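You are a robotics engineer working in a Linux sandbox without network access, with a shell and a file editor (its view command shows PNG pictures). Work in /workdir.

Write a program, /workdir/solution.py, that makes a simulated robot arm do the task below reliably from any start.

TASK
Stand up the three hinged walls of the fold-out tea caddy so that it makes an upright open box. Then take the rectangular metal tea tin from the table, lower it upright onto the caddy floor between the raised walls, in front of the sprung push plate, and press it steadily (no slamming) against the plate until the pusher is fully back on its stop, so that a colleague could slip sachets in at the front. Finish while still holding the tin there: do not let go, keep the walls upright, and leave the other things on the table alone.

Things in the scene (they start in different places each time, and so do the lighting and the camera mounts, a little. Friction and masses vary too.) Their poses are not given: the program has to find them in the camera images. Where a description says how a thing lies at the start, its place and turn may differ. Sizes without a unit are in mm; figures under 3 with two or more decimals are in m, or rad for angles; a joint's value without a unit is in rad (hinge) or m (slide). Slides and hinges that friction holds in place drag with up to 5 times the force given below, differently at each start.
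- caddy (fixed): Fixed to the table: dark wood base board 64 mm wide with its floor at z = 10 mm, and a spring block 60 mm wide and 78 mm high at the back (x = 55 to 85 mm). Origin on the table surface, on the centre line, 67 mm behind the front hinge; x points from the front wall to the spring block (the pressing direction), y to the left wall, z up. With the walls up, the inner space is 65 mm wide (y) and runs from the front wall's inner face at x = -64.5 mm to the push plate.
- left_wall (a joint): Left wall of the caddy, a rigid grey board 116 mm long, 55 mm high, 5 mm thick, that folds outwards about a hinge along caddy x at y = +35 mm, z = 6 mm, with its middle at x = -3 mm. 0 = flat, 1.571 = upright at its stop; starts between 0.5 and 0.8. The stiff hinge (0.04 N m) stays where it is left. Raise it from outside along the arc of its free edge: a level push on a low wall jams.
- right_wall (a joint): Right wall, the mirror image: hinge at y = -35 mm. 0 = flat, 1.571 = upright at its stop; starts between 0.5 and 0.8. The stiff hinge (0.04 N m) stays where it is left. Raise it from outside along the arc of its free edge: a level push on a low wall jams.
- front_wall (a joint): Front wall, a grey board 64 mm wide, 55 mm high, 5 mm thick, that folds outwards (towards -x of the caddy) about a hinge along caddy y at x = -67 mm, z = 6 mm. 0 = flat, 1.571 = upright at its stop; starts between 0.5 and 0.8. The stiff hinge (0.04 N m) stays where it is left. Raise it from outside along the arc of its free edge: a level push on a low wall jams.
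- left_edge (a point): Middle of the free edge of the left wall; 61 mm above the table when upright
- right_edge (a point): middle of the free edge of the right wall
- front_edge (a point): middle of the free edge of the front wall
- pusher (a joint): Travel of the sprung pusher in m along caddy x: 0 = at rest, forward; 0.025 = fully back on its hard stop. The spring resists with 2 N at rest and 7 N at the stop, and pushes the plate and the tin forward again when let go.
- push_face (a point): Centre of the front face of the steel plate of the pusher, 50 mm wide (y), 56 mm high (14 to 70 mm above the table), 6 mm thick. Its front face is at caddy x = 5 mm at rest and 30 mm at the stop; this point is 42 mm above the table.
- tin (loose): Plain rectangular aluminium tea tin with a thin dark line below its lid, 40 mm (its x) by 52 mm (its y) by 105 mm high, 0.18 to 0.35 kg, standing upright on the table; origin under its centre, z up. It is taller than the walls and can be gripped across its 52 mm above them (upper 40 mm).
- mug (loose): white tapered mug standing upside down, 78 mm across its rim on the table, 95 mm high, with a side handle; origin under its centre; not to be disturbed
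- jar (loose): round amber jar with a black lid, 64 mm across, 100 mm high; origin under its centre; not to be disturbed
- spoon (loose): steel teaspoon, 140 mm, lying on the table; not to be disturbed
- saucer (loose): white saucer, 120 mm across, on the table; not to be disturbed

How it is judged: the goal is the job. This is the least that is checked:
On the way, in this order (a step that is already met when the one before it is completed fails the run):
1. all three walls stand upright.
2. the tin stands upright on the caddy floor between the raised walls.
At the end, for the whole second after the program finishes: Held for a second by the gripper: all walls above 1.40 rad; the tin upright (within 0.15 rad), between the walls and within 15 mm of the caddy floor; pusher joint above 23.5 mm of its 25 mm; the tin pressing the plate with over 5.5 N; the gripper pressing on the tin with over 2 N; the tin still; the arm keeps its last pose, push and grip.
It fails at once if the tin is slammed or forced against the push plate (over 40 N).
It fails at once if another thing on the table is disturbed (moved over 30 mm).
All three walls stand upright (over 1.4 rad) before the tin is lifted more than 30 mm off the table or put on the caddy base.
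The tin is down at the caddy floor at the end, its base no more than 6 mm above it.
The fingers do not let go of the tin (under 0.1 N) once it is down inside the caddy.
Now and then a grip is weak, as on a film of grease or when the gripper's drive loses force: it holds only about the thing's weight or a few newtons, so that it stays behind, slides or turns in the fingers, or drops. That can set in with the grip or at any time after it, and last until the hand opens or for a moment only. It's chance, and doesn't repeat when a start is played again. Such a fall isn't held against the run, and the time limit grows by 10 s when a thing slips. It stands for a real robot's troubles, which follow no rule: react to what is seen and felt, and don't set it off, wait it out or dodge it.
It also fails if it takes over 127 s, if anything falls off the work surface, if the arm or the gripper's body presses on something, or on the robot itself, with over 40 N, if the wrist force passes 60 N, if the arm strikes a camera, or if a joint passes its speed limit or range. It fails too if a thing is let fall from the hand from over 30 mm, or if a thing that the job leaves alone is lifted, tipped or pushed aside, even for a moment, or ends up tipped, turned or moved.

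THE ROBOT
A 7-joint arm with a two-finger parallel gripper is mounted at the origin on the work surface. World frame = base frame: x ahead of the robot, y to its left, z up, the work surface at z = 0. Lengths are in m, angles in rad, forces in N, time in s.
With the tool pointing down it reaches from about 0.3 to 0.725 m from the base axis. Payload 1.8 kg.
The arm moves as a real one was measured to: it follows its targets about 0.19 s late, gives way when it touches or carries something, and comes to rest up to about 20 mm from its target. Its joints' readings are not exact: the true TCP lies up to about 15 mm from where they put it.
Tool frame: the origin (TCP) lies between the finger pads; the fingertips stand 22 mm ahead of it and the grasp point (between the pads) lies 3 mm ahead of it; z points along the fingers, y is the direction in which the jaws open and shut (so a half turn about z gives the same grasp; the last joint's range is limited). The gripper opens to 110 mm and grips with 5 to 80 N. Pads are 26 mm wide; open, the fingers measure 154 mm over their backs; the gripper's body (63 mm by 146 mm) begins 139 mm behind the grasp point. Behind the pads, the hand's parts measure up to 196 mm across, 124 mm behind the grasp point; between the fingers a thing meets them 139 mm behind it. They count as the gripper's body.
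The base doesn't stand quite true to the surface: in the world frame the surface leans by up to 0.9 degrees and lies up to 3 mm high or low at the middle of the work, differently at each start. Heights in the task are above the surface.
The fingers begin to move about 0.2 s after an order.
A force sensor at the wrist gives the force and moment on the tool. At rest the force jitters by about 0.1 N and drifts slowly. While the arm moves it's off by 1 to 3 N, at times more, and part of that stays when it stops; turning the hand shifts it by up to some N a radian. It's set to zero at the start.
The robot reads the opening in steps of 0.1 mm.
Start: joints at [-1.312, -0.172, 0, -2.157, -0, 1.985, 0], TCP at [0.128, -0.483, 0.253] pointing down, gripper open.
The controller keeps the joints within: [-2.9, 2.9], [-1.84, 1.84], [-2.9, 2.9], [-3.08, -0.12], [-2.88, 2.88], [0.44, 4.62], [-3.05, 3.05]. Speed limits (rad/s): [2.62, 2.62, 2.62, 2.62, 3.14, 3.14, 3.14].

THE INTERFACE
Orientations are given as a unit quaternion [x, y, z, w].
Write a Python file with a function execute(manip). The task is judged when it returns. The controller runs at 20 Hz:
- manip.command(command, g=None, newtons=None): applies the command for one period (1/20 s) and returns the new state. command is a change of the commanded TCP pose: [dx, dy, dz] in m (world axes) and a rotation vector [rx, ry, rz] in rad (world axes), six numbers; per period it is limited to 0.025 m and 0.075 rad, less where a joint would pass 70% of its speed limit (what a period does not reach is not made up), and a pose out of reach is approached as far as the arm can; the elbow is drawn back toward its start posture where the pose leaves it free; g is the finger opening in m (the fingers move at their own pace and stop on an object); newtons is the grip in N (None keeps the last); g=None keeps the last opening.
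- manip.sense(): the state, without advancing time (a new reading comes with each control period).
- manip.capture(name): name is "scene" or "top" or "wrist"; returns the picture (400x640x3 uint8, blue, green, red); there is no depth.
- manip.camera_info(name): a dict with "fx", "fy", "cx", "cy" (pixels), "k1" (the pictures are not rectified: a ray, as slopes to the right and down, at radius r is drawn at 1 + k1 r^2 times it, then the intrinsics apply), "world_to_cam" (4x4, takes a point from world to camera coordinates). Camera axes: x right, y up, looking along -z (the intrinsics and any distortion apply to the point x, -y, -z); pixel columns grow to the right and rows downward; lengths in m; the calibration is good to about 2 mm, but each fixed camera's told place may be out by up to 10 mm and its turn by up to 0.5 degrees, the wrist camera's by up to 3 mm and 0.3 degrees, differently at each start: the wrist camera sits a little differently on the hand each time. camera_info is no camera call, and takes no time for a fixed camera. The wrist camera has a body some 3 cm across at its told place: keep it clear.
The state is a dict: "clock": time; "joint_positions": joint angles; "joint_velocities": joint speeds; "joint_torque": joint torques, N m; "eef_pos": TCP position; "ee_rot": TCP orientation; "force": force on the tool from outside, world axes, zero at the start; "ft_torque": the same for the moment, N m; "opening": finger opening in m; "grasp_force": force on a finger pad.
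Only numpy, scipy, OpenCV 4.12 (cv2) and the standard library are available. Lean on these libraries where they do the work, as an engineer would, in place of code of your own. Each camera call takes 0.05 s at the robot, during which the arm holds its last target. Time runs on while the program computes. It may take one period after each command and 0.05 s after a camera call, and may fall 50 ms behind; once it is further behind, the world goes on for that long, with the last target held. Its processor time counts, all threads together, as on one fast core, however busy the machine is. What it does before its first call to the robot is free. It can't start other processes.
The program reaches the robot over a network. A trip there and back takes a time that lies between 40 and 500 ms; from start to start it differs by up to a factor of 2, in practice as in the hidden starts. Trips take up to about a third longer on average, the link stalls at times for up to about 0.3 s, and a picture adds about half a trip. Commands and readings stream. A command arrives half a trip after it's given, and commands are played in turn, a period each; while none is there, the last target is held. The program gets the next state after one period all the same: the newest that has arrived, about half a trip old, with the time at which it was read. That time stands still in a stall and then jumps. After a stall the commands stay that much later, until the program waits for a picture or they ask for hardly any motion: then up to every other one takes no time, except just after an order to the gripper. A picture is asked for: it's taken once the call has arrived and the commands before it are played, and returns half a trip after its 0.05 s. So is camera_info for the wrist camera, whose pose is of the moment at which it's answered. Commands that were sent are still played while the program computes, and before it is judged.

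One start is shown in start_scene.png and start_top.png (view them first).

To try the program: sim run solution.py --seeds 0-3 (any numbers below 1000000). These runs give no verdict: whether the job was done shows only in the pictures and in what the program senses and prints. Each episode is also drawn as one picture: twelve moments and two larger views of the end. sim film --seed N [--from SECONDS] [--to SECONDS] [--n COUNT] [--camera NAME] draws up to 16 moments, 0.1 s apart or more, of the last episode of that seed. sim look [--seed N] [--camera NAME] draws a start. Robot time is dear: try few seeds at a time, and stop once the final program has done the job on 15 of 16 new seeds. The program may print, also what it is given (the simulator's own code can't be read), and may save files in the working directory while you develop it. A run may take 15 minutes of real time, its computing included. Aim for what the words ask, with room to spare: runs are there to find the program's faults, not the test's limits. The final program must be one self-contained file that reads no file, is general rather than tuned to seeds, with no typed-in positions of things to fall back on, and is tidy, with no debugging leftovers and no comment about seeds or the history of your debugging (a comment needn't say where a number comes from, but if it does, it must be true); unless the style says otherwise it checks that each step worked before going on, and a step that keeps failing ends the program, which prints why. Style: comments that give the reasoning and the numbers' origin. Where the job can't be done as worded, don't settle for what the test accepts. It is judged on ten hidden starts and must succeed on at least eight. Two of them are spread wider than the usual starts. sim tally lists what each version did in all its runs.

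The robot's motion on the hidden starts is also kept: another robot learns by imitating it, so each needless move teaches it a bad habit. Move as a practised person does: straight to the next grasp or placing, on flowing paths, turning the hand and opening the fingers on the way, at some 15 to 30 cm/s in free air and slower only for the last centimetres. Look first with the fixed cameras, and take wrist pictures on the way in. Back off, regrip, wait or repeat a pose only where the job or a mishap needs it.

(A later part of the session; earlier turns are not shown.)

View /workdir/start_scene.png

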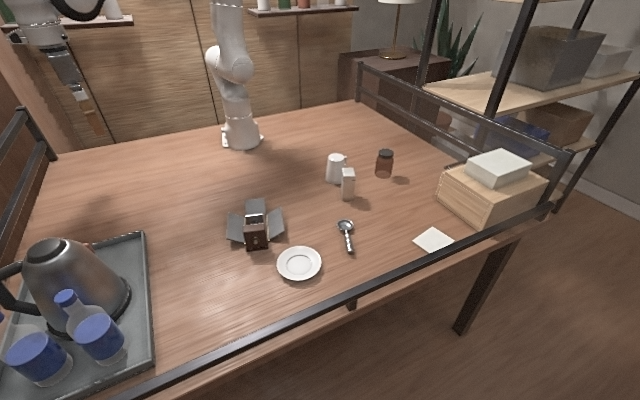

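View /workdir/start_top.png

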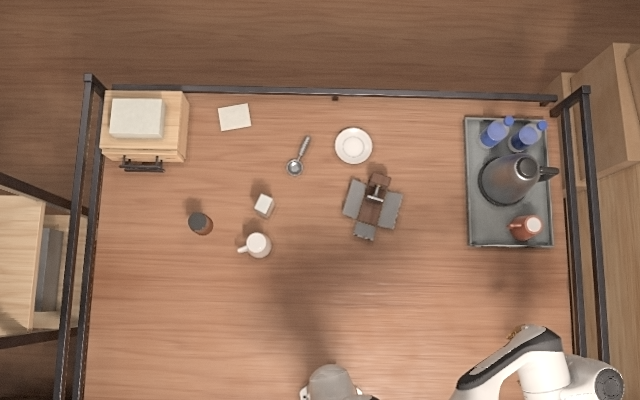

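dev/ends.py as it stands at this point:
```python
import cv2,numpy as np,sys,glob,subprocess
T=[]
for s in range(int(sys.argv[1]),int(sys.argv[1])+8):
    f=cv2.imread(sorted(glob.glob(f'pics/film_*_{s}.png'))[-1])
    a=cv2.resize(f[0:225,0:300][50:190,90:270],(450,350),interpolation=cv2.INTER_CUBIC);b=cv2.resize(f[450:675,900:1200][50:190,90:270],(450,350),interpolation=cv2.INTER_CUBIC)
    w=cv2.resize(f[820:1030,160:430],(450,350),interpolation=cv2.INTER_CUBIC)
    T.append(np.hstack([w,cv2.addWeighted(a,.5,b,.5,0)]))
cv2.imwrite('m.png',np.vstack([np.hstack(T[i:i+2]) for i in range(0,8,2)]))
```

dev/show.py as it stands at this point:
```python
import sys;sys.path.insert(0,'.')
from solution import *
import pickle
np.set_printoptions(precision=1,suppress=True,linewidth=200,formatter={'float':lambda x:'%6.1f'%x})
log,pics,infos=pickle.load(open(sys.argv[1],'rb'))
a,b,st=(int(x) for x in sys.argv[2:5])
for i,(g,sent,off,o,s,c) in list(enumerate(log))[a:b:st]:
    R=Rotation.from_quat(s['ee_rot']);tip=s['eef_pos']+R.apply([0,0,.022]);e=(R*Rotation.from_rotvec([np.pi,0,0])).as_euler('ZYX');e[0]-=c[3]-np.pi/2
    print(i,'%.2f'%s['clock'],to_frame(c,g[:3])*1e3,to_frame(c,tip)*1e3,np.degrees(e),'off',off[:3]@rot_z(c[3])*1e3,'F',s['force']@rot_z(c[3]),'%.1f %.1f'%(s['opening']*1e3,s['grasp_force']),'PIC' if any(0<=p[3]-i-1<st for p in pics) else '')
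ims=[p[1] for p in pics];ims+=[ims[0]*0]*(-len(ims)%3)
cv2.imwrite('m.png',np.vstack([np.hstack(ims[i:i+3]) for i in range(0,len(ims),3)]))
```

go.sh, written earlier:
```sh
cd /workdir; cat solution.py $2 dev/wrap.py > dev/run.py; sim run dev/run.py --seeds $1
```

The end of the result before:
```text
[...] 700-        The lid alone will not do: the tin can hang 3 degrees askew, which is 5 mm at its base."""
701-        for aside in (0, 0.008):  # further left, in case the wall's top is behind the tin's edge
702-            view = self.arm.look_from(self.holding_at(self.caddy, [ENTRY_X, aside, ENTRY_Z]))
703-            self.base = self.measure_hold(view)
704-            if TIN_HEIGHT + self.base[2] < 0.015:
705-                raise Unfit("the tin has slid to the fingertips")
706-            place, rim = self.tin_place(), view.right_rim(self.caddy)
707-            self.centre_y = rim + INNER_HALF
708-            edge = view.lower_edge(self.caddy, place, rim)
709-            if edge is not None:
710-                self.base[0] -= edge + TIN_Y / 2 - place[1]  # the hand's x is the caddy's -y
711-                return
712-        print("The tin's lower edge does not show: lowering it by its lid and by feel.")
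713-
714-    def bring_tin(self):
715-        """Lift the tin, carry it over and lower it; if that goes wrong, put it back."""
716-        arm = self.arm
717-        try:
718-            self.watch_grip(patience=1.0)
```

```bash
cd /workdir && md5sum solution.py && sim run solution.py --seeds 3000-3007 | grep -v "drawn" && python3 dev/ends.py 3000
```

View /workdir/m.png

```text
0673ea7edf04e49b34110982fc57da9e  solution.py
seed 3000: ran (32.84 s, 0.1 s of it while the program computed)
  peaks (forces smoothed over 0.04 s; joint_speed as a share of its limit): {'wrist_N': 14.7, 'joint_speed': 0.46}
  printed:
    Done: holding the tin against the pusher's stop with 13.4 N.
seed 3001: ran (32.65 s, 0.05 s of it while the program computed)
  peaks (forces smoothed over 0.04 s; joint_speed as a share of its limit): {'wrist_N': 14.31, 'joint_speed': 0.51}
  printed:
    Done: holding the tin against the pusher's stop with 13.4 N.
seed 3002: ran (32.44 s, 0.05 s of it while the program computed)
  peaks (forces smoothed over 0.04 s; joint_speed as a share of its limit): {'wrist_N': 14.88, 'joint_speed': 0.5}
  printed:
    Done: holding the tin against the pusher's stop with 14.2 N.
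seed 3003: ran (32.72 s, 0.06 s of it while the program computed)
  peaks (forces smoothed over 0.04 s; joint_speed as a share of its limit): {'wrist_N': 14.6, 'joint_speed': 0.5}
  printed:
    Done: holding the tin against the pusher's stop with 14.1 N.
seed 3004: ran (33.77 s, 0.05 s of it while the program computed)
  peaks (forces smoothed over 0.04 s; joint_speed as a share of its limit): {'wrist_N': 13.27, 'joint_speed': 0.49}
  printed:
    Done: holding the tin against the pusher's stop with 13.3 N.
seed 3005: ran (32.99 s)
  peaks (forces smoothed over 0.04 s; joint_speed as a share of its limit): {'wrist_N': 14.94, 'joint_speed': 0.51}
  printed:
    Done: holding the tin against the pusher's stop with 14.1 N.
seed 3006: ran (31.35 s, 0.05 s of it while the program computed)
  peaks (forces smoothed over 0.04 s; joint_speed as a share of its limit): {'wrist_N': 13.92, 'joint_speed': 0.47}
  printed:
    Done: holding the tin against the pusher's stop with 13.7 N.
seed 3007: ran (34.23 s, 0.05 s of it while the program computed)
  peaks (forces smoothed over 0.04 s; joint_speed as a share of its limit): {'wrist_N': 14.93, 'joint_speed': 0.5}
  printed:
    Done: holding the tin against the pusher's stop with 13.0 N.
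8 run
```

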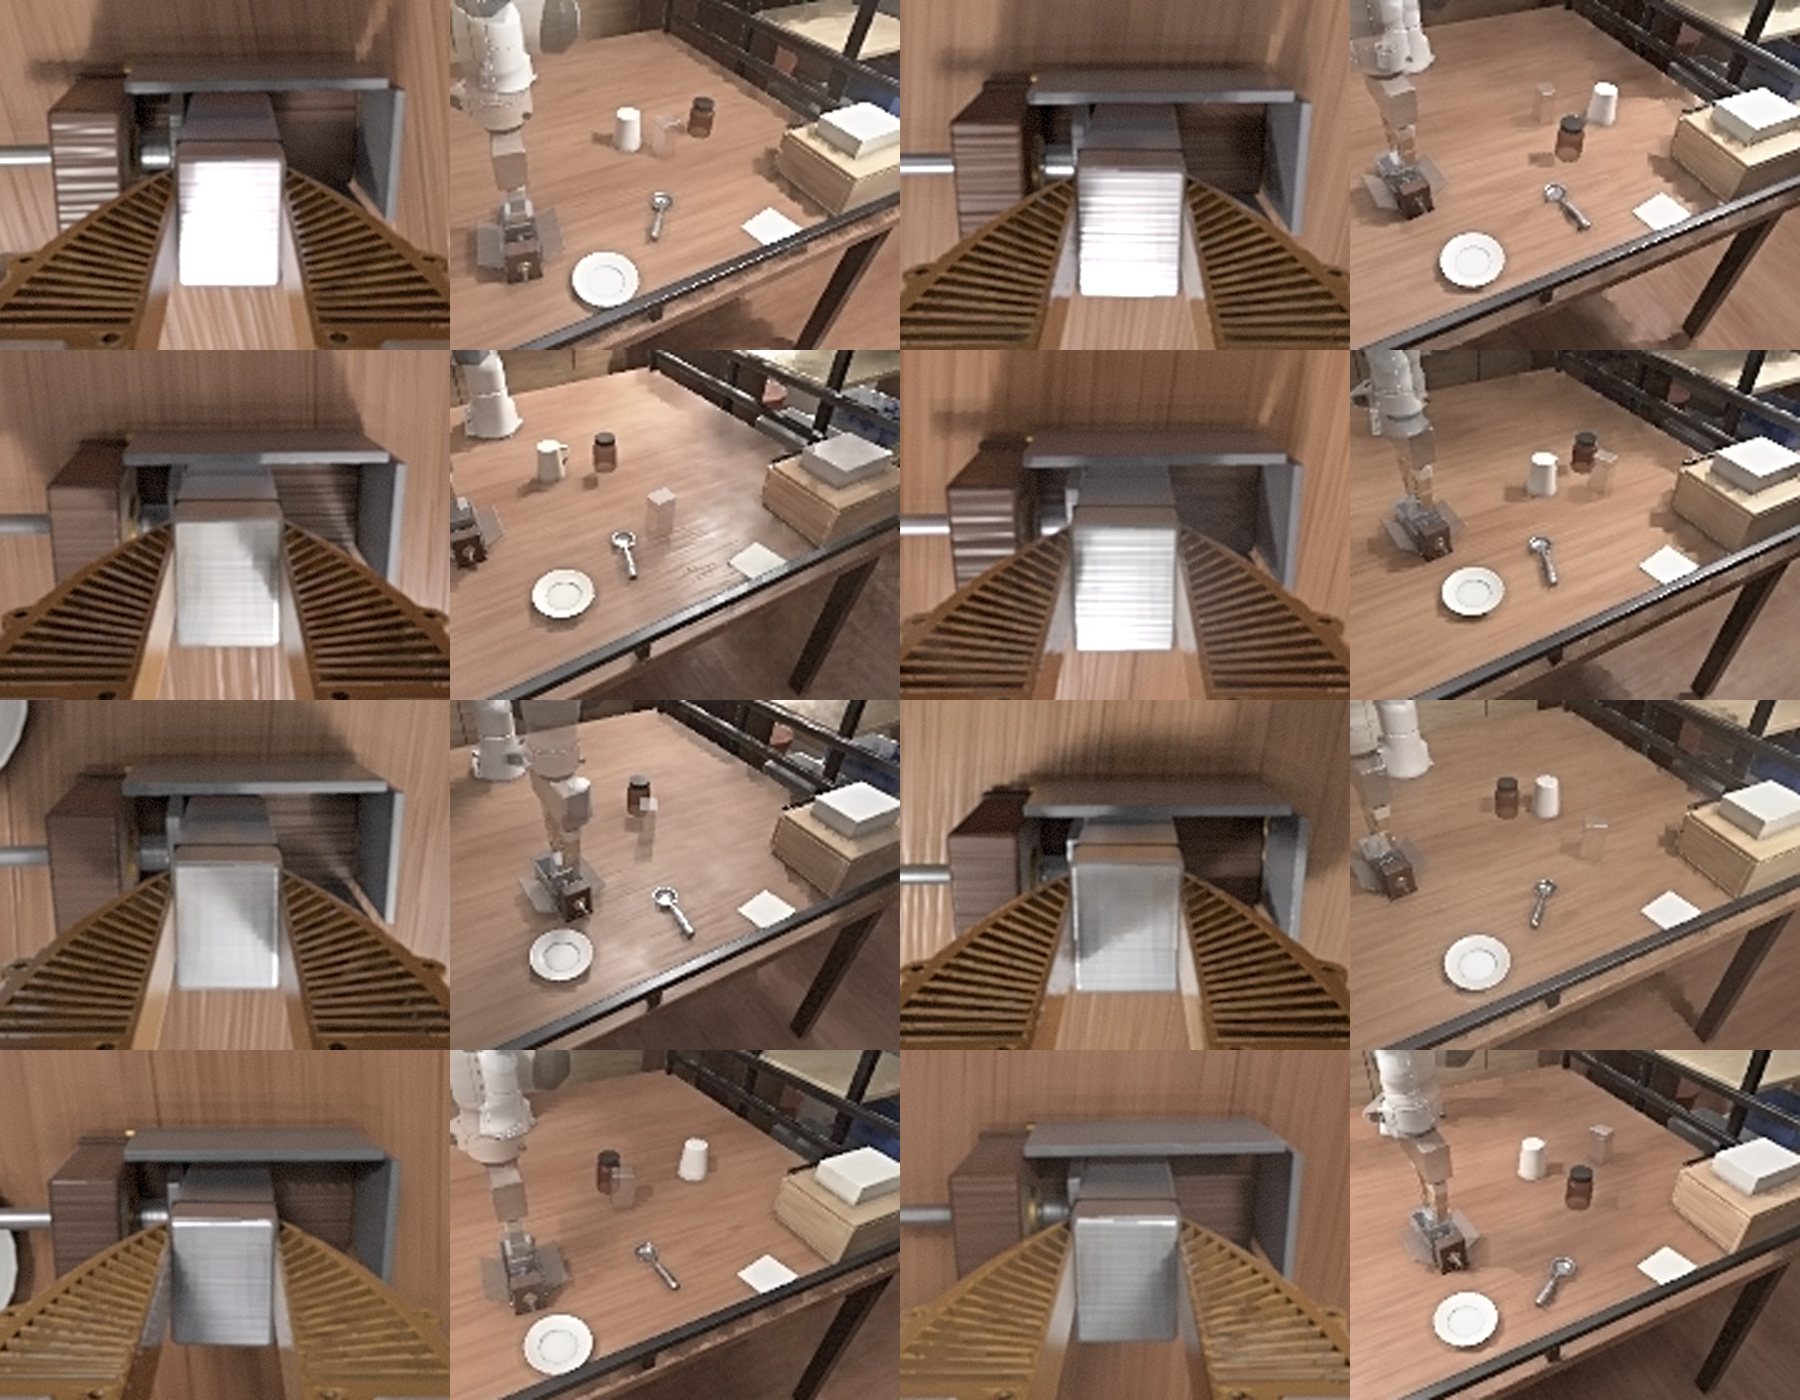

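```bash
cd /workdir && sim run solution.py --seeds 3008-3015 | grep -v "drawn" && python3 dev/ends.py 3008; md5sum solution.py; sim tally | tail -6
```

View /workdir/m.png

```text
seed 3008: ran (33.83 s, 0.05 s of it while the program computed)
  peaks (forces smoothed over 0.04 s; joint_speed as a share of its limit): {'wrist_N': 14.54, 'joint_speed': 0.49}
  printed:
    Done: holding the tin against the pusher's stop with 14.0 N.
seed 3009: ran (32.47 s, 0.05 s of it while the program computed)
  peaks (forces smoothed over 0.04 s; joint_speed as a share of its limit): {'wrist_N': 13.8, 'joint_speed': 0.47}
  printed:
    Done: holding the tin against the pusher's stop with 13.6 N.
seed 3010: ran (32.97 s, 0.06 s of it while the program computed)
  peaks (forces smoothed over 0.04 s; joint_speed as a share of its limit): {'wrist_N': 14.03, 'joint_speed': 0.48}
  printed:
    Done: holding the tin against the pusher's stop with 13.3 N.
seed 3011: ran (28.26 s, 0.06 s of it while the program computed)
  peaks (forces smoothed over 0.04 s; joint_speed as a share of its limit): {'wrist_N': 8.64, 'joint_speed': 0.48}
  printed:
    Stopped: the walls (left, front, right) stay at [1.54 1.55 0.59] rad
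seed 3012: ran (31.14 s, 0.06 s of it while the program computed)
  peaks (forces smoothed over 0.04 s; joint_speed as a share of its limit): {'wrist_N': 14.11, 'joint_speed': 0.5}
  printed:
    Done: holding the tin against the pusher's stop with 13.3 N.
seed 3013: ran (34.91 s, 0.05 s of it while the program computed)
  peaks (forces smoothed over 0.04 s; joint_speed as a share of its limit): {'wrist_N': 14.82, 'joint_speed': 0.47}
  printed:
    Done: holding the tin against the pusher's stop with 14.5 N.
seed 3014: ran (32.77 s, 0.06 s of it while the program computed)
  peaks (forces smoothed over 0.04 s; joint_speed as a share of its limit): {'wrist_N': 14.66, 'joint_speed': 0.51}
  printed:
    Done: holding the tin against the pusher's stop with 14.3 N.
seed 3015: ran (31.02 s, 0.06 s of it while the program computed)
  peaks (forces smoothed over 0.04 s; joint_speed as a share of its limit): {'wrist_N': 13.43, 'joint_speed': 0.51}
  printed:
    Done: holding the tin against the pusher's stop with 13.0 N.
8 run
0673ea7edf04e49b34110982fc57da9e  solution.py
version 11, solution.py: 16 runs, on seeds 1000-1015; peak wrist force 16 N, highest fall 2 mm, largest shift of a thing to be left alone 0 mm
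version 12, dev/run.py: 1 runs, on seeds 1008; peak wrist force 14 N, highest fall 0 mm, largest shift of a thing to be left alone 0 mm
version 13, dev/run.py: 4 runs, on seeds 2,35,44,1008; peak wrist force 16 N, highest fall 0 mm, largest shift of a thing to be left alone 0 mm
version 14, dev/run.py: 6 runs, on seeds 2,35,44,1008,2000,2004; peak wrist force 16 N, highest fall 0 mm, largest shift of a thing to be left alone 0 mm
version 15, solution.py: 8 runs, on seeds 2000-2007; peak wrist force 15 N, highest fall 0 mm, largest shift of a thing to be left alone 0 mm
version 16, solution.py as it stands: 16 runs, on seeds 3000-3015; peak wrist force 15 N, highest fall 0 mm, largest shift of a thing to be left alone 0 mm
```

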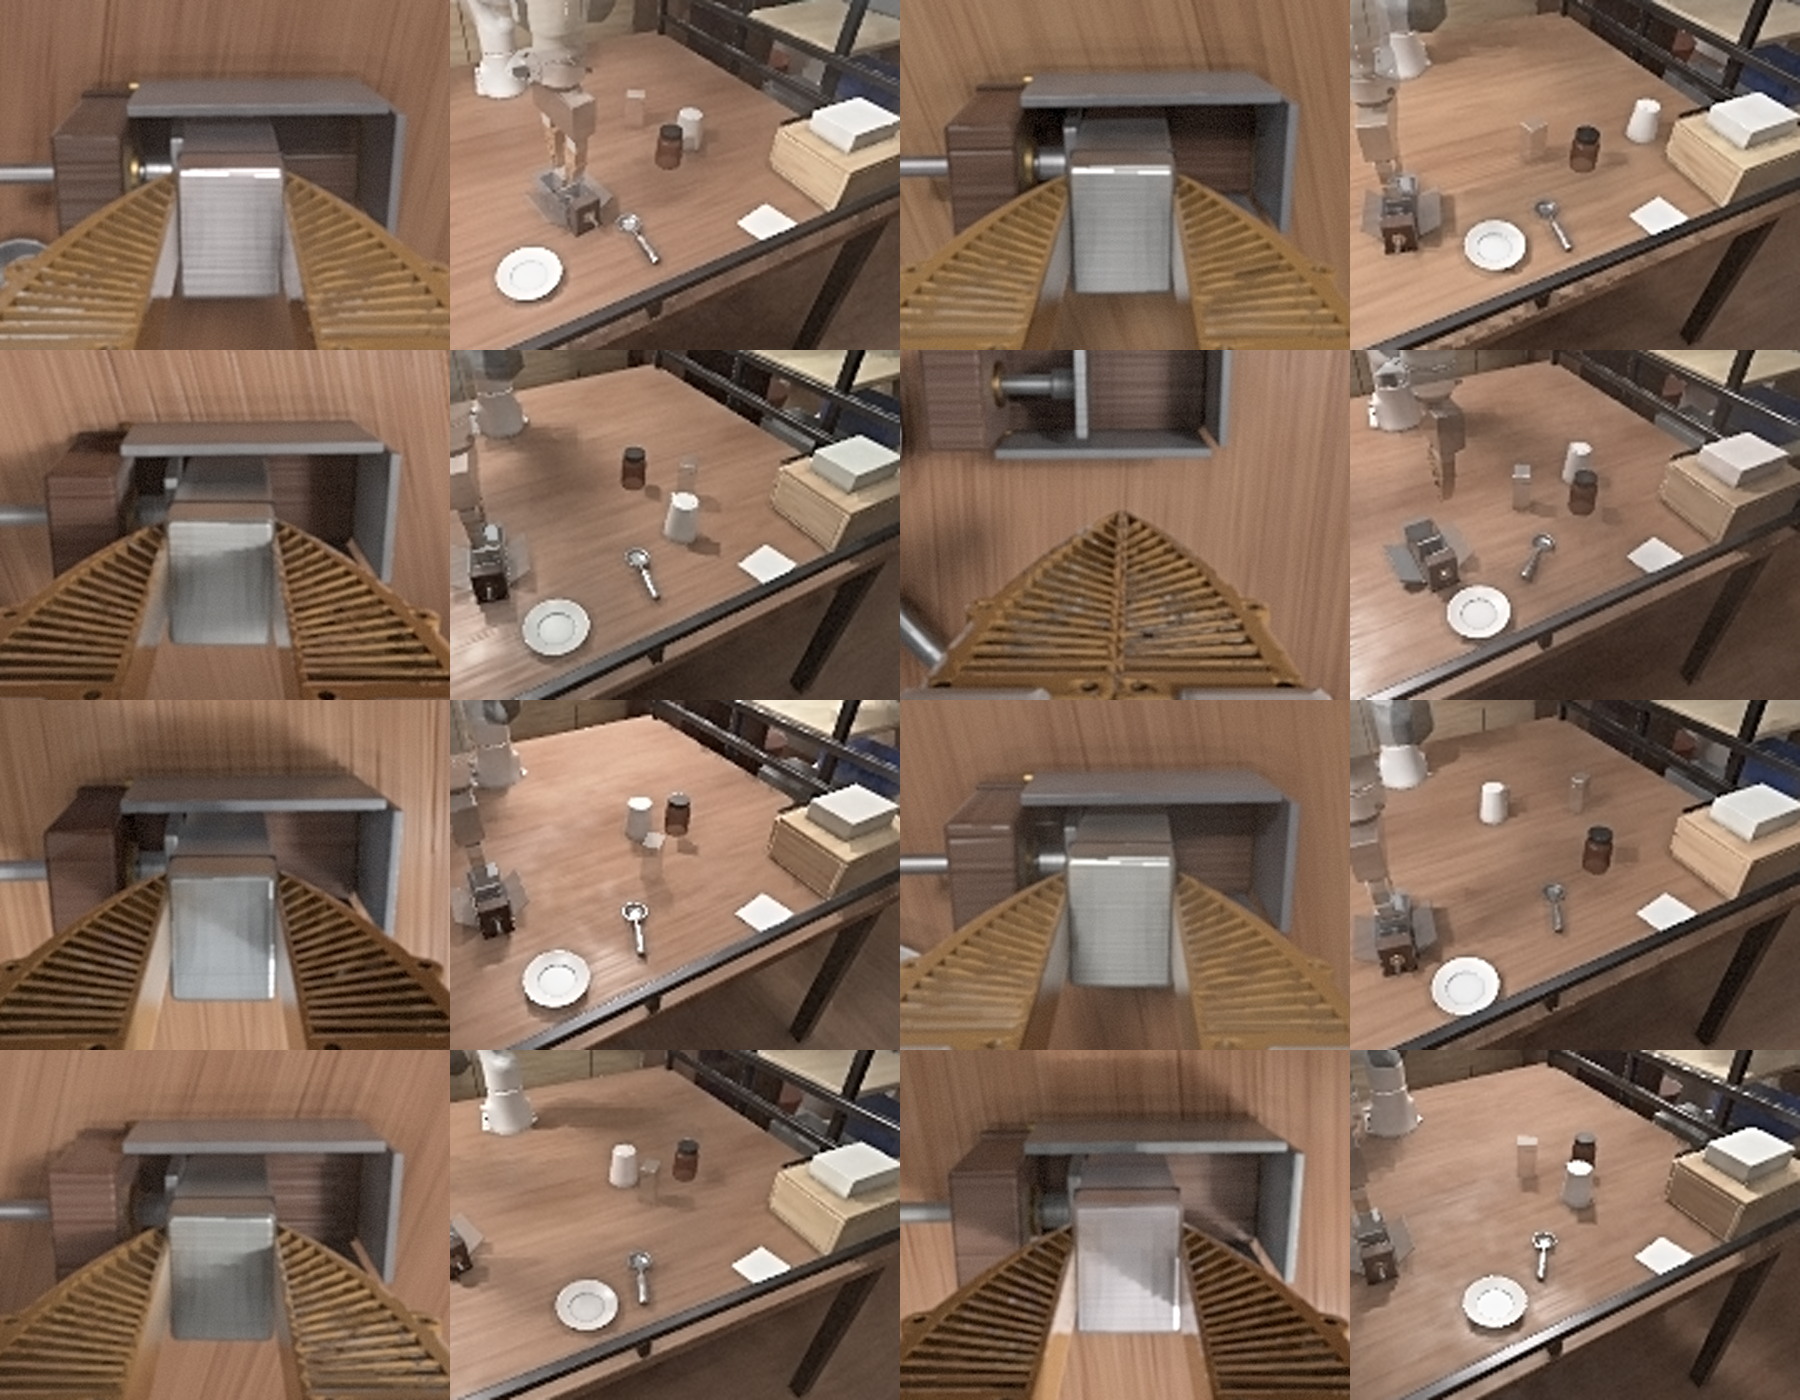

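```bash
cd /workdir && ls pics/*3011*; python3 - <<'E'
import cv2,glob
f=cv2.imread(sorted(glob.glob('/workdir/pics/film_*_3011.png'))[-1]);print(f.shape)
cv2.imwrite('/workdir/m.png',f)
E
```

View /workdir/m.png

```text
pics/film_74_3011.png
(1125, 1200, 3)
```

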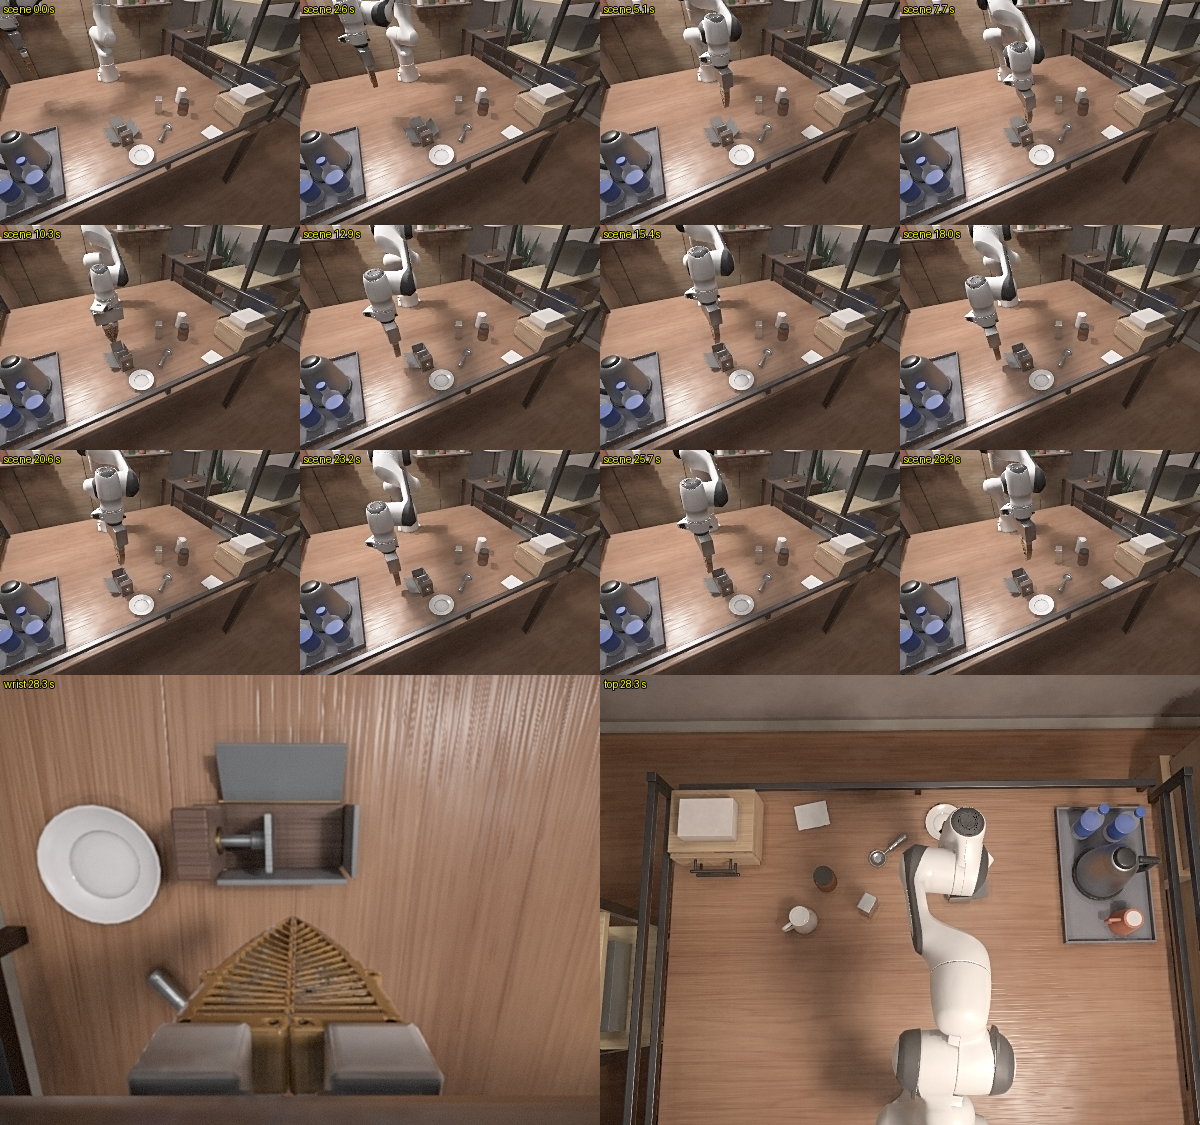

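```bash
cd /workdir && cp solution.py dev/v16.py && sh dev/go.sh 3011; f=$(ls -t data/r_* | head -1); python3 dev/show.py $f 70 340 4 | cut -c1-150
```

View /workdir/m.png

```text
seed 3011: ran (28.29 s, 0.12 s of it while the program computed)
  peaks (forces smoothed over 0.04 s; joint_speed as a share of its limit): {'wrist_N': 8.5, 'joint_speed': 0.48}
  printed:
      match_tin (0.9288627505302429, array([0.556, 0.149, 0.   , 1.04 ]))
      wall_angles [1.54 1.54 0.6 ]
      wall_angles [1.54 1.54 0.6 ]
      wall_angles [1.54 1.55 0.59]
    Stopped: the walls (left, front, right) stay at [1.54 1.55 0.59] rad
    /workdir/data/r_640_-122.pkl
seed 3011 drawn, picture: /workdir/pics/film_75_3011.png
1 run
70 4.94 [ -25.0  107.0   78.0] [ -48.2   60.9  135.5] [  -1.7   -0.1    0.5] off [  -4.0    0.4   -3.5] F [  -0.5   -0.1    0.5] 0.4 0.0 
74 5.10 [ -25.0  107.0   47.7] [ -48.2   60.6  135.4] [  -1.8   -0.1    0.5] off [  -4.0    0.4   -3.5] F [  -0.2   -0.2    0.6] 0.4 0.0 
78 5.34 [ -25.0  107.0   17.3] [ -48.6   68.4  128.5] [  -1.3   -0.1   -0.1] off [  -4.0    0.4   -3.5] F [  -1.1   -1.0    0.9] 0.4 0.0 
82 5.53 [ -25.0   99.5    9.7] [ -42.5   90.4  107.6] [  -0.7    0.5   -0.7] off [  -4.0    0.4   -3.5] F [   0.7    0.7    0.1] 0.4 0.0 
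86 5.71 [ -25.0   91.7   19.3] [ -34.5  109.4   76.4] [  -0.1    0.8   -1.1] off [  -4.0    0.4   -3.5] F [  -0.9    2.3   -0.6] 0.4 0.0 
90 5.92 [ -25.0   84.7   32.1] [ -30.4  112.9   39.3] [  -0.1    1.0   -1.4] off [  -4.0    0.4   -3.5] F [  -0.9    0.3    0.0] 0.4 0.0 
94 6.12 [ -25.0   74.4   39.3] [ -29.2  107.4   16.7] [  -0.5    0.9   -1.5] off [  -4.0    0.4   -3.5] F [   0.3   -0.5   -0.2] 0.4 0.0 
98 6.34 [ -25.0   62.9   44.0] [ -29.2  100.2   11.5] [  -1.1    0.6   -1.5] off [  -4.0    0.4   -3.5] F [  -1.8    3.5   -0.3] 0.4 1.7 
102 6.49 [ -25.0   50.5   46.0] [ -26.0   99.6   14.2] [  -1.1    0.5   -1.2] off [  -4.0    0.4   -3.5] F [  -1.4    5.0   -1.2] 0.4 2.2 
106 6.72 [ -25.0   35.3   46.0] [ -24.2   93.4   23.3] [  -1.1    0.4   -1.1] off [  -4.0    0.4   -3.5] F [  -2.8    6.2   -0.1] 0.4 2.3 
110 6.94 [ -25.0   30.7   46.0] [ -24.8   80.1   33.1] [  -1.1    0.3   -1.1] off [  -4.0    0.4   -3.5] F [  -3.5    4.3   -0.2] 0.4 2.1 
114 7.14 [ -25.0   54.5   50.0] [ -24.6   66.3   38.3] [  -1.1    0.1   -1.0] off [  -4.0    0.4   -3.5] F [  -2.9    4.4    0.6] 0.4 2.0 
118 7.33 [ -25.0   62.5   80.0] [ -24.8   56.5   39.8] [  -1.1    0.3   -0.9] off [  -4.0    0.4   -3.5] F [  -1.6    5.8   -1.3] 0.4 2.8 
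122 7.51 [ -45.4   51.6   79.7] [ -24.9   56.4   40.0] [  -1.0    0.8   -0.9] off [  -4.0    0.4   -3.5] F [  -0.8    8.0   -2.0] 0.4 4.1 
126 7.74 [ -65.9   40.8   79.3] [ -24.4   57.0   40.6] [  -0.9    0.8   -0.9] off [  -4.0    0.4   -3.5] F [  -0.9    2.1   -1.9] 0.4 1.1 
130 7.90 [ -86.3   29.9   79.0] [ -20.0   57.7   50.0] [  -0.6    0.5   -0.5] off [  -4.0    0.4   -3.5] F [   0.1   -0.6   -0.5] 0.4 0.0 
134 8.14 [-106.7   19.0   78.6] [ -20.7   58.1   75.1] [   6.7    0.0    0.0] off [  -4.0    0.4   -3.5] F [   0.1    1.2    0.9] 0.4 0.0 
138 8.35 [-127.1    8.2   78.3] [ -38.9   47.6   79.4] [  20.7    0.0   -0.5] off [  -4.0    0.4   -3.5] F [  -1.3    0.6   -1.5] 0.4 0.0 
142 8.55 [-142.4    0.0   70.2] [ -63.4   33.0   76.9] [  35.9    0.7   -1.2] off [  -4.0    0.4   -3.5] F [   0.7    1.3   -0.4] 0.4 0.0 
146 8.75 [-142.4    0.0   39.1] [ -84.5   20.9   76.3] [  51.5    0.9   -1.1] off [  -4.0    0.4   -3.5] F [  -1.4    0.5    2.0] 0.4 0.0 
150 8.93 [-142.4    0.0    8.0] [-102.8   10.9   76.3] [  65.3    1.0   -1.0] off [  -4.0    0.4   -3.5] F [  -2.3   -0.1    1.3] 0.4 0.0 
154 9.12 [-132.4    0.0    8.0] [-123.0   -0.2   74.9] [  79.8    1.0   -1.0] off [  -4.0    0.4   -3.5] F [  -0.7    0.3    0.4] 0.4 0.0 
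158 9.33 [-125.4    0.0   19.8] [-135.3   -3.7   61.0] [  87.0    0.8   -0.9] off [  -4.0    0.4   -3.5] F [  -0.6   -0.6    2.3] 0.4 0.0 
162 9.55 [-117.5    0.0   30.9] [-140.7    0.2   33.4] [  88.4    0.5   -0.6] off [  -4.0    0.4   -3.5] F [  -2.8   -0.4    0.8] 0.4 0.0 
166 9.73 [-106.1    0.0   39.1] [-140.2    1.7   14.2] [  88.5    0.6   -0.2] off [  -4.0    0.4   -3.5] F [  -1.4   -0.4   -0.7] 0.4 0.0 
170 9.89 [ -92.9    0.0   44.2] [-136.2    2.2   11.5] [  88.6    0.5   -0.2] off [  -4.0    0.4   -3.5] F [  -0.9   -0.3   -1.2] 0.4 0.0 
174 10.10 [ -78.7    0.0   46.0] [-130.6    1.7   17.9] [  88.8    0.5   -0.4] off [  -4.0    0.4   -3.5] F [  -4.8    0.0   -0.9] 0.4 1.6 
178 10.32 [ -63.5    0.0   46.0] [-122.0    1.2   28.6] [  89.1    0.5   -0.5] off [  -4.0    0.4   -3.5] F [  -3.4    1.0    0.5] 0.4 1.3 
182 10.54 [ -62.5    0.0   46.0] [-108.7    0.2   40.9] [  89.4    0.2   -0.8] off [  -4.0    0.4   -3.5] F [  -3.2   -1.0   -1.3] 0.4 1.2 
186 10.63 [ -88.5    0.0   57.5] [-102.9    0.0   44.1] [  89.6    0.1   -0.8] off [  -4.0    0.4   -3.5] F [  -3.3   -0.5   -0.2] 0.4 1.2 
190 10.93 [ -91.5   -4.8   79.9] [ -87.3   -0.6   47.0] [  89.9    0.7   -0.7] off [  -4.0    0.4   -3.5] F [  -8.1    1.4    4.0] 0.4 3.7 
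194 11.15 [ -79.4  -23.9   79.6] [ -87.4   -0.7   47.2] [  89.9    1.8   -0.5] off [  -4.0    0.4   -3.5] F [  -8.8    0.1    3.2] 0.4 4.1 
198 11.33 [ -67.3  -43.1   79.2] [ -87.6   -0.9   47.3] [  89.9    1.8   -0.5] off [  -4.0    0.4   -3.5] F [  -6.8    1.8    1.5] 0.4 3.0 
202 11.54 [ -55.2  -62.3   78.9] [ -87.6   -3.6   54.1] [  89.2    1.4   -0.6] off [  -4.0    0.4   -3.5] F [  -3.0    1.2   -1.9] 0.4 1.2 
206 11.71 [ -43.1  -81.4   78.5] [ -83.0  -13.0   70.0] [  83.4   -0.0   -0.9] off [  -4.0    0.4   -3.5] F [  -1.1    0.2    2.0] 0.4 0.0 
210 11.92 [ -31.0 -100.6   78.2] [ -76.9  -30.8   82.8] [  69.4   -1.0   -1.0] off [  -4.0    0.4   -3.5] F [  -1.7   -0.2    0.8] 0.4 0.0 
214 12.12 [ -25.0 -110.1   62.4] [ -68.6  -50.0   85.0] [  53.5   -1.1   -0.7] off [  -4.0    0.4   -3.5] F [  -1.8   -1.2   -0.2] 0.4 0.0 
218 12.23 [ -25.0 -110.1   31.3] [ -62.8  -60.0   84.0] [  45.1   -1.1   -0.6] off [  -4.0    0.4   -3.5] F [   0.2    0.4    0.5] 0.4 0.0 
222 12.47 [ -25.0 -107.6    8.0] [ -49.2  -81.7   82.0] [  26.8   -0.9   -0.3] off [  -4.0    0.4   -3.5] F [  -0.7   -0.2   -0.6] 0.4 0.0 
226 12.75 [ -25.0  -98.4   11.0] [ -33.3 -106.4   78.5] [   7.0   -0.8   -0.1] off [  -4.0    0.4   -3.5] F [  -0.6    0.1    1.7] 0.4 0.0 
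230 12.90 [ -25.0  -91.4   23.0] [ -30.5 -111.1   65.5] [   2.4   -0.6   -0.6] off [  -4.0    0.4   -3.5] F [  -0.4   -1.3    0.3] 0.4 0.0 
234 13.14 [ -25.0  -82.4   33.4] [ -31.7 -111.2   29.6] [   0.7   -0.5   -1.6] off [  -4.0    0.4   -3.5] F [  -0.9   -3.0    0.3] 0.4 0.0 
238 13.30 [ -25.0  -70.6   40.7] [ -30.2 -108.2   12.0] [   0.5   -0.5   -1.8] off [  -4.0    0.4   -3.5] F [   0.3   -1.0   -0.3] 0.4 0.0 
242 13.49 [ -25.0  -57.4   44.8] [ -26.4 -100.4    9.6] [   0.3   -0.2   -1.6] off [  -4.0    0.4   -3.5] F [  -0.1   -0.4   -0.8] 0.4 0.0 
246 13.71 [ -25.0  -42.9   46.0] [ -19.2  -93.5   18.6] [   0.2   -0.1   -0.7] off [  -4.0    0.4   -3.5] F [  -0.5   -0.8    0.4] 0.4 0.0 
250 13.90 [ -25.0  -31.3   46.0] [ -14.1  -90.7   29.0] [  -0.0   -0.3   -0.0] off [  -4.0    0.4   -3.5] F [  -0.9   -3.4   -0.9] 0.4 1.3 
254 14.14 [ -25.0  -38.5   47.3] [ -10.7  -74.7   38.5] [  -0.1    0.1    0.3] off [  -4.0    0.4   -3.5] F [   0.2   -0.4   -0.4] 0.4 0.0 
258 14.35 [ -25.0  -58.5   65.0] [  -9.4  -54.9   42.5] [  -0.0    0.4    0.2] off [  -4.0    0.4   -3.5] F [  -1.4   -0.4   -0.4] 0.4 0.0 
262 14.52 [ -20.0  -50.0  110.0] [ -10.9  -42.4   43.1] [  -0.0    0.5   -0.1] off [  -4.0    0.4   -3.5] F [  -0.5    1.0    0.5] 0.4 0.0 
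266 14.73 [ -25.2    7.3  125.6] [ -12.8  -33.3   43.4] [  -0.0    0.6   -0.3] off [  -4.0    0.4   -3.5] F [  -0.5    0.3    0.1] 0.4 0.0 
270 14.95 [ -28.5   44.0  135.6] [ -14.3  -42.1   47.3] [  -0.6    0.4   -0.1] off [  -4.0    0.4   -3.5] F [  -0.8    0.1   -1.1] 0.4 0.0 
274 15.14 [ -30.0   60.0  140.0] [ -16.3  -54.6   66.5] [  -1.4    0.3   -0.2] off [  -4.0    0.4   -3.5] F [  -0.4   -1.0   -1.7] 0.4 0.0 
278 15.31 [ -30.0   60.0  140.0] [ -13.2  -43.3   97.2] [  -0.8    0.5    0.1] off [  -4.0    0.4   -3.5] F [   0.4   -2.6    2.5] 0.4 0.0 
282 15.54 [ -30.0   60.0  140.0] [  -7.3   15.8  130.1] [  -0.0    0.8    0.4] off [  -4.0    0.4   -3.5] F [  -0.5    0.3    2.7] 0.4 0.0 
286 15.74 [ -30.0   60.0  140.0] [ -10.5   54.8  137.8] [   0.3    0.8    0.2] off [  -4.0    0.4   -3.5] F [   0.6    1.2    0.4] 0.4 0.0 PIC
290 16.36 [ -29.0   50.9  133.3] [ -17.0   62.2  137.9] [   0.1    0.7   -0.2] off [  -3.3    4.6   -5.6] F [  -0.3   -0.5    0.6] 0.4 0.0 
294 16.58 [ -27.7   -2.3  114.9] [ -17.0   62.2  137.9] [   0.1    0.7   -0.2] off [  -3.3    4.6   -5.6] F [  -0.2   -0.4    0.7] 0.4 0.0 
298 16.74 [ -26.3  -55.6   96.4] [ -17.0   62.2  138.0] [   0.1    0.7   -0.2] off [  -3.3    4.6   -5.6] F [  -0.2   -0.5    0.4] 0.4 0.0 
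302 16.99 [ -25.0 -108.8   78.0] [ -18.4   57.8  137.2] [  -0.3    0.6   -0.3] off [  -3.3    4.6   -5.6] F [  -0.2    1.0    0.7] 0.4 0.0 
306 17.19 [ -25.0 -108.8   46.9] [ -25.8   25.5  131.1] [  -1.3    0.3   -0.8] off [  -3.3    4.6   -5.6] F [  -1.2    0.6    1.3] 0.4 0.0 
310 17.38 [ -25.0 -108.8   15.8] [ -33.2  -26.7  114.5] [  -1.7   -0.2   -1.0] off [  -3.3    4.6   -5.6] F [  -1.5   -0.3   -1.1] 0.4 0.0 
314 17.58 [ -25.0 -101.3    8.0] [ -36.4  -83.1   92.8] [  -1.8   -0.6   -1.1] off [  -3.3    4.6   -5.6] F [  -1.2   -0.9    0.4] 0.4 0.0 
318 17.78 [ -25.0  -93.5   17.6] [ -35.1 -111.9   67.9] [  -1.7   -0.9   -1.0] off [  -3.3    4.6   -5.6] F [   0.3   -0.6    1.9] 0.4 0.0 
322 17.99 [ -25.0  -86.5   30.4] [ -31.7 -113.2   36.1] [  -1.5   -0.9   -1.2] off [  -3.3    4.6   -5.6] F [   0.8   -0.4   -0.7] 0.4 0.0 
326 18.19 [ -25.0  -75.9   38.5] [ -28.8 -109.1   14.0] [  -1.1   -0.7   -1.3] off [  -3.3    4.6   -5.6] F [  -0.4   -0.5   -1.2] 0.4 0.0 
330 18.30 [ -25.0  -63.6   43.8] [ -27.4 -105.8   11.2] [  -0.8   -0.6   -1.3] off [  -3.3    4.6   -5.6] F [  -0.7   -0.3   -0.7] 0.4 0.0 
334 18.51 [ -25.0  -50.5   46.0] [ -22.0  -99.4   16.6] [  -0.2   -0.7   -0.8] off [  -3.3    4.6   -5.6] F [  -0.9   -0.7   -0.6] 0.4 0.0 
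338 18.77 [ -25.0  -35.6   46.0] [ -13.7  -92.8   30.8] [   0.0   -0.9    0.2] off [  -3.3    4.6   -5.6] F [  -0.1   -1.5   -0.3] 0.4 0.0
```

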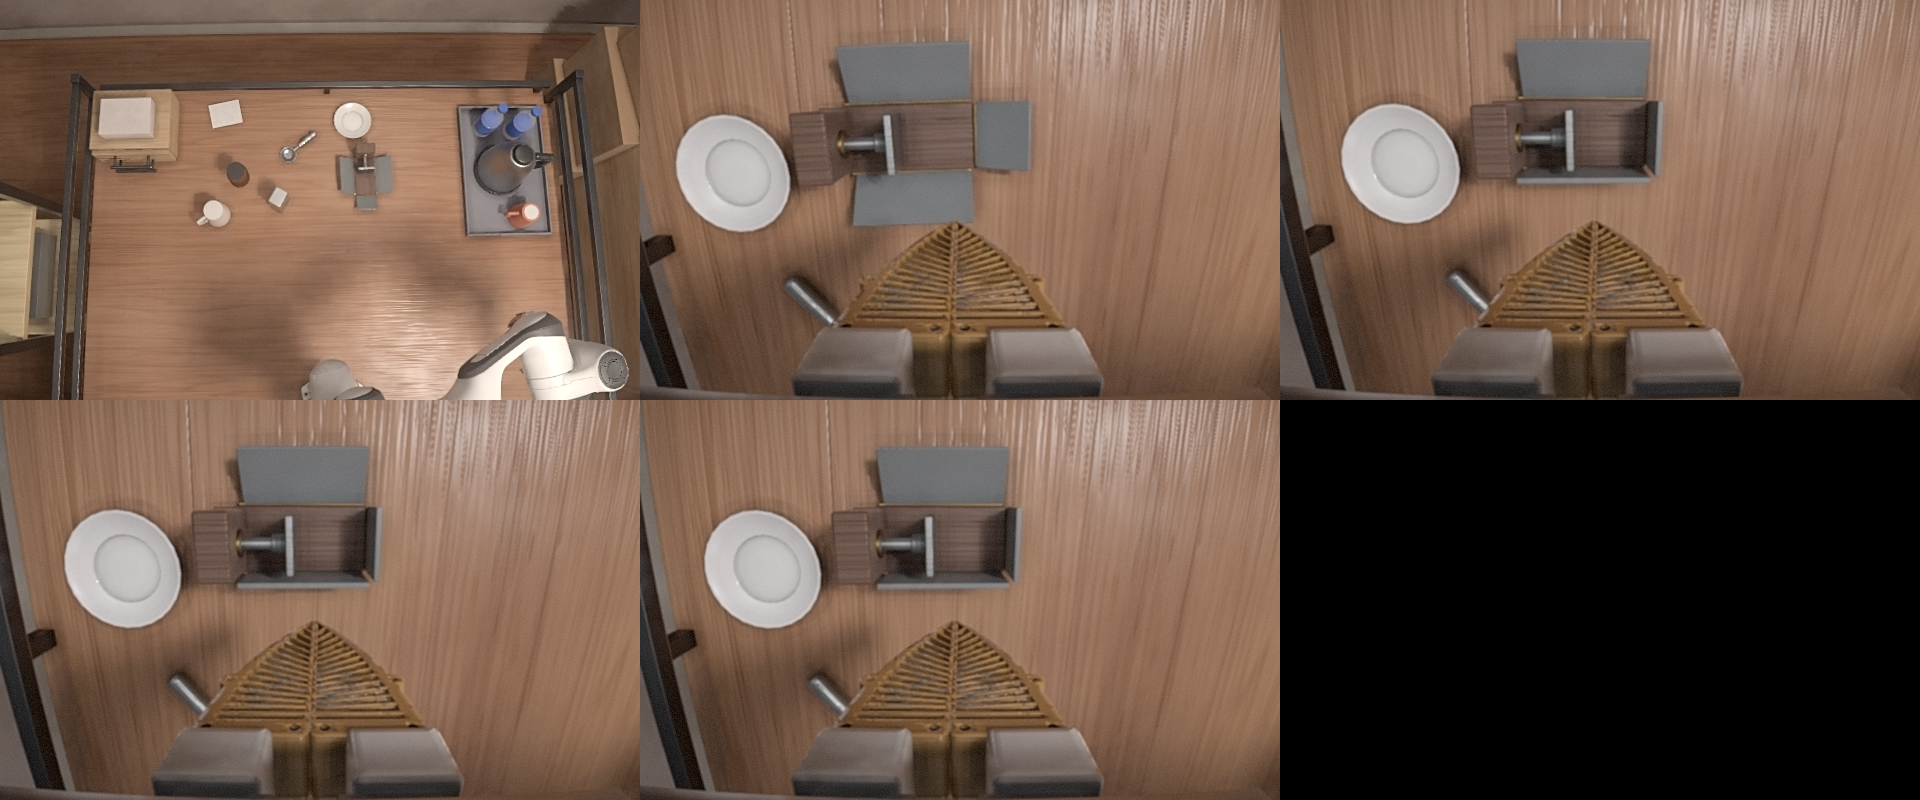

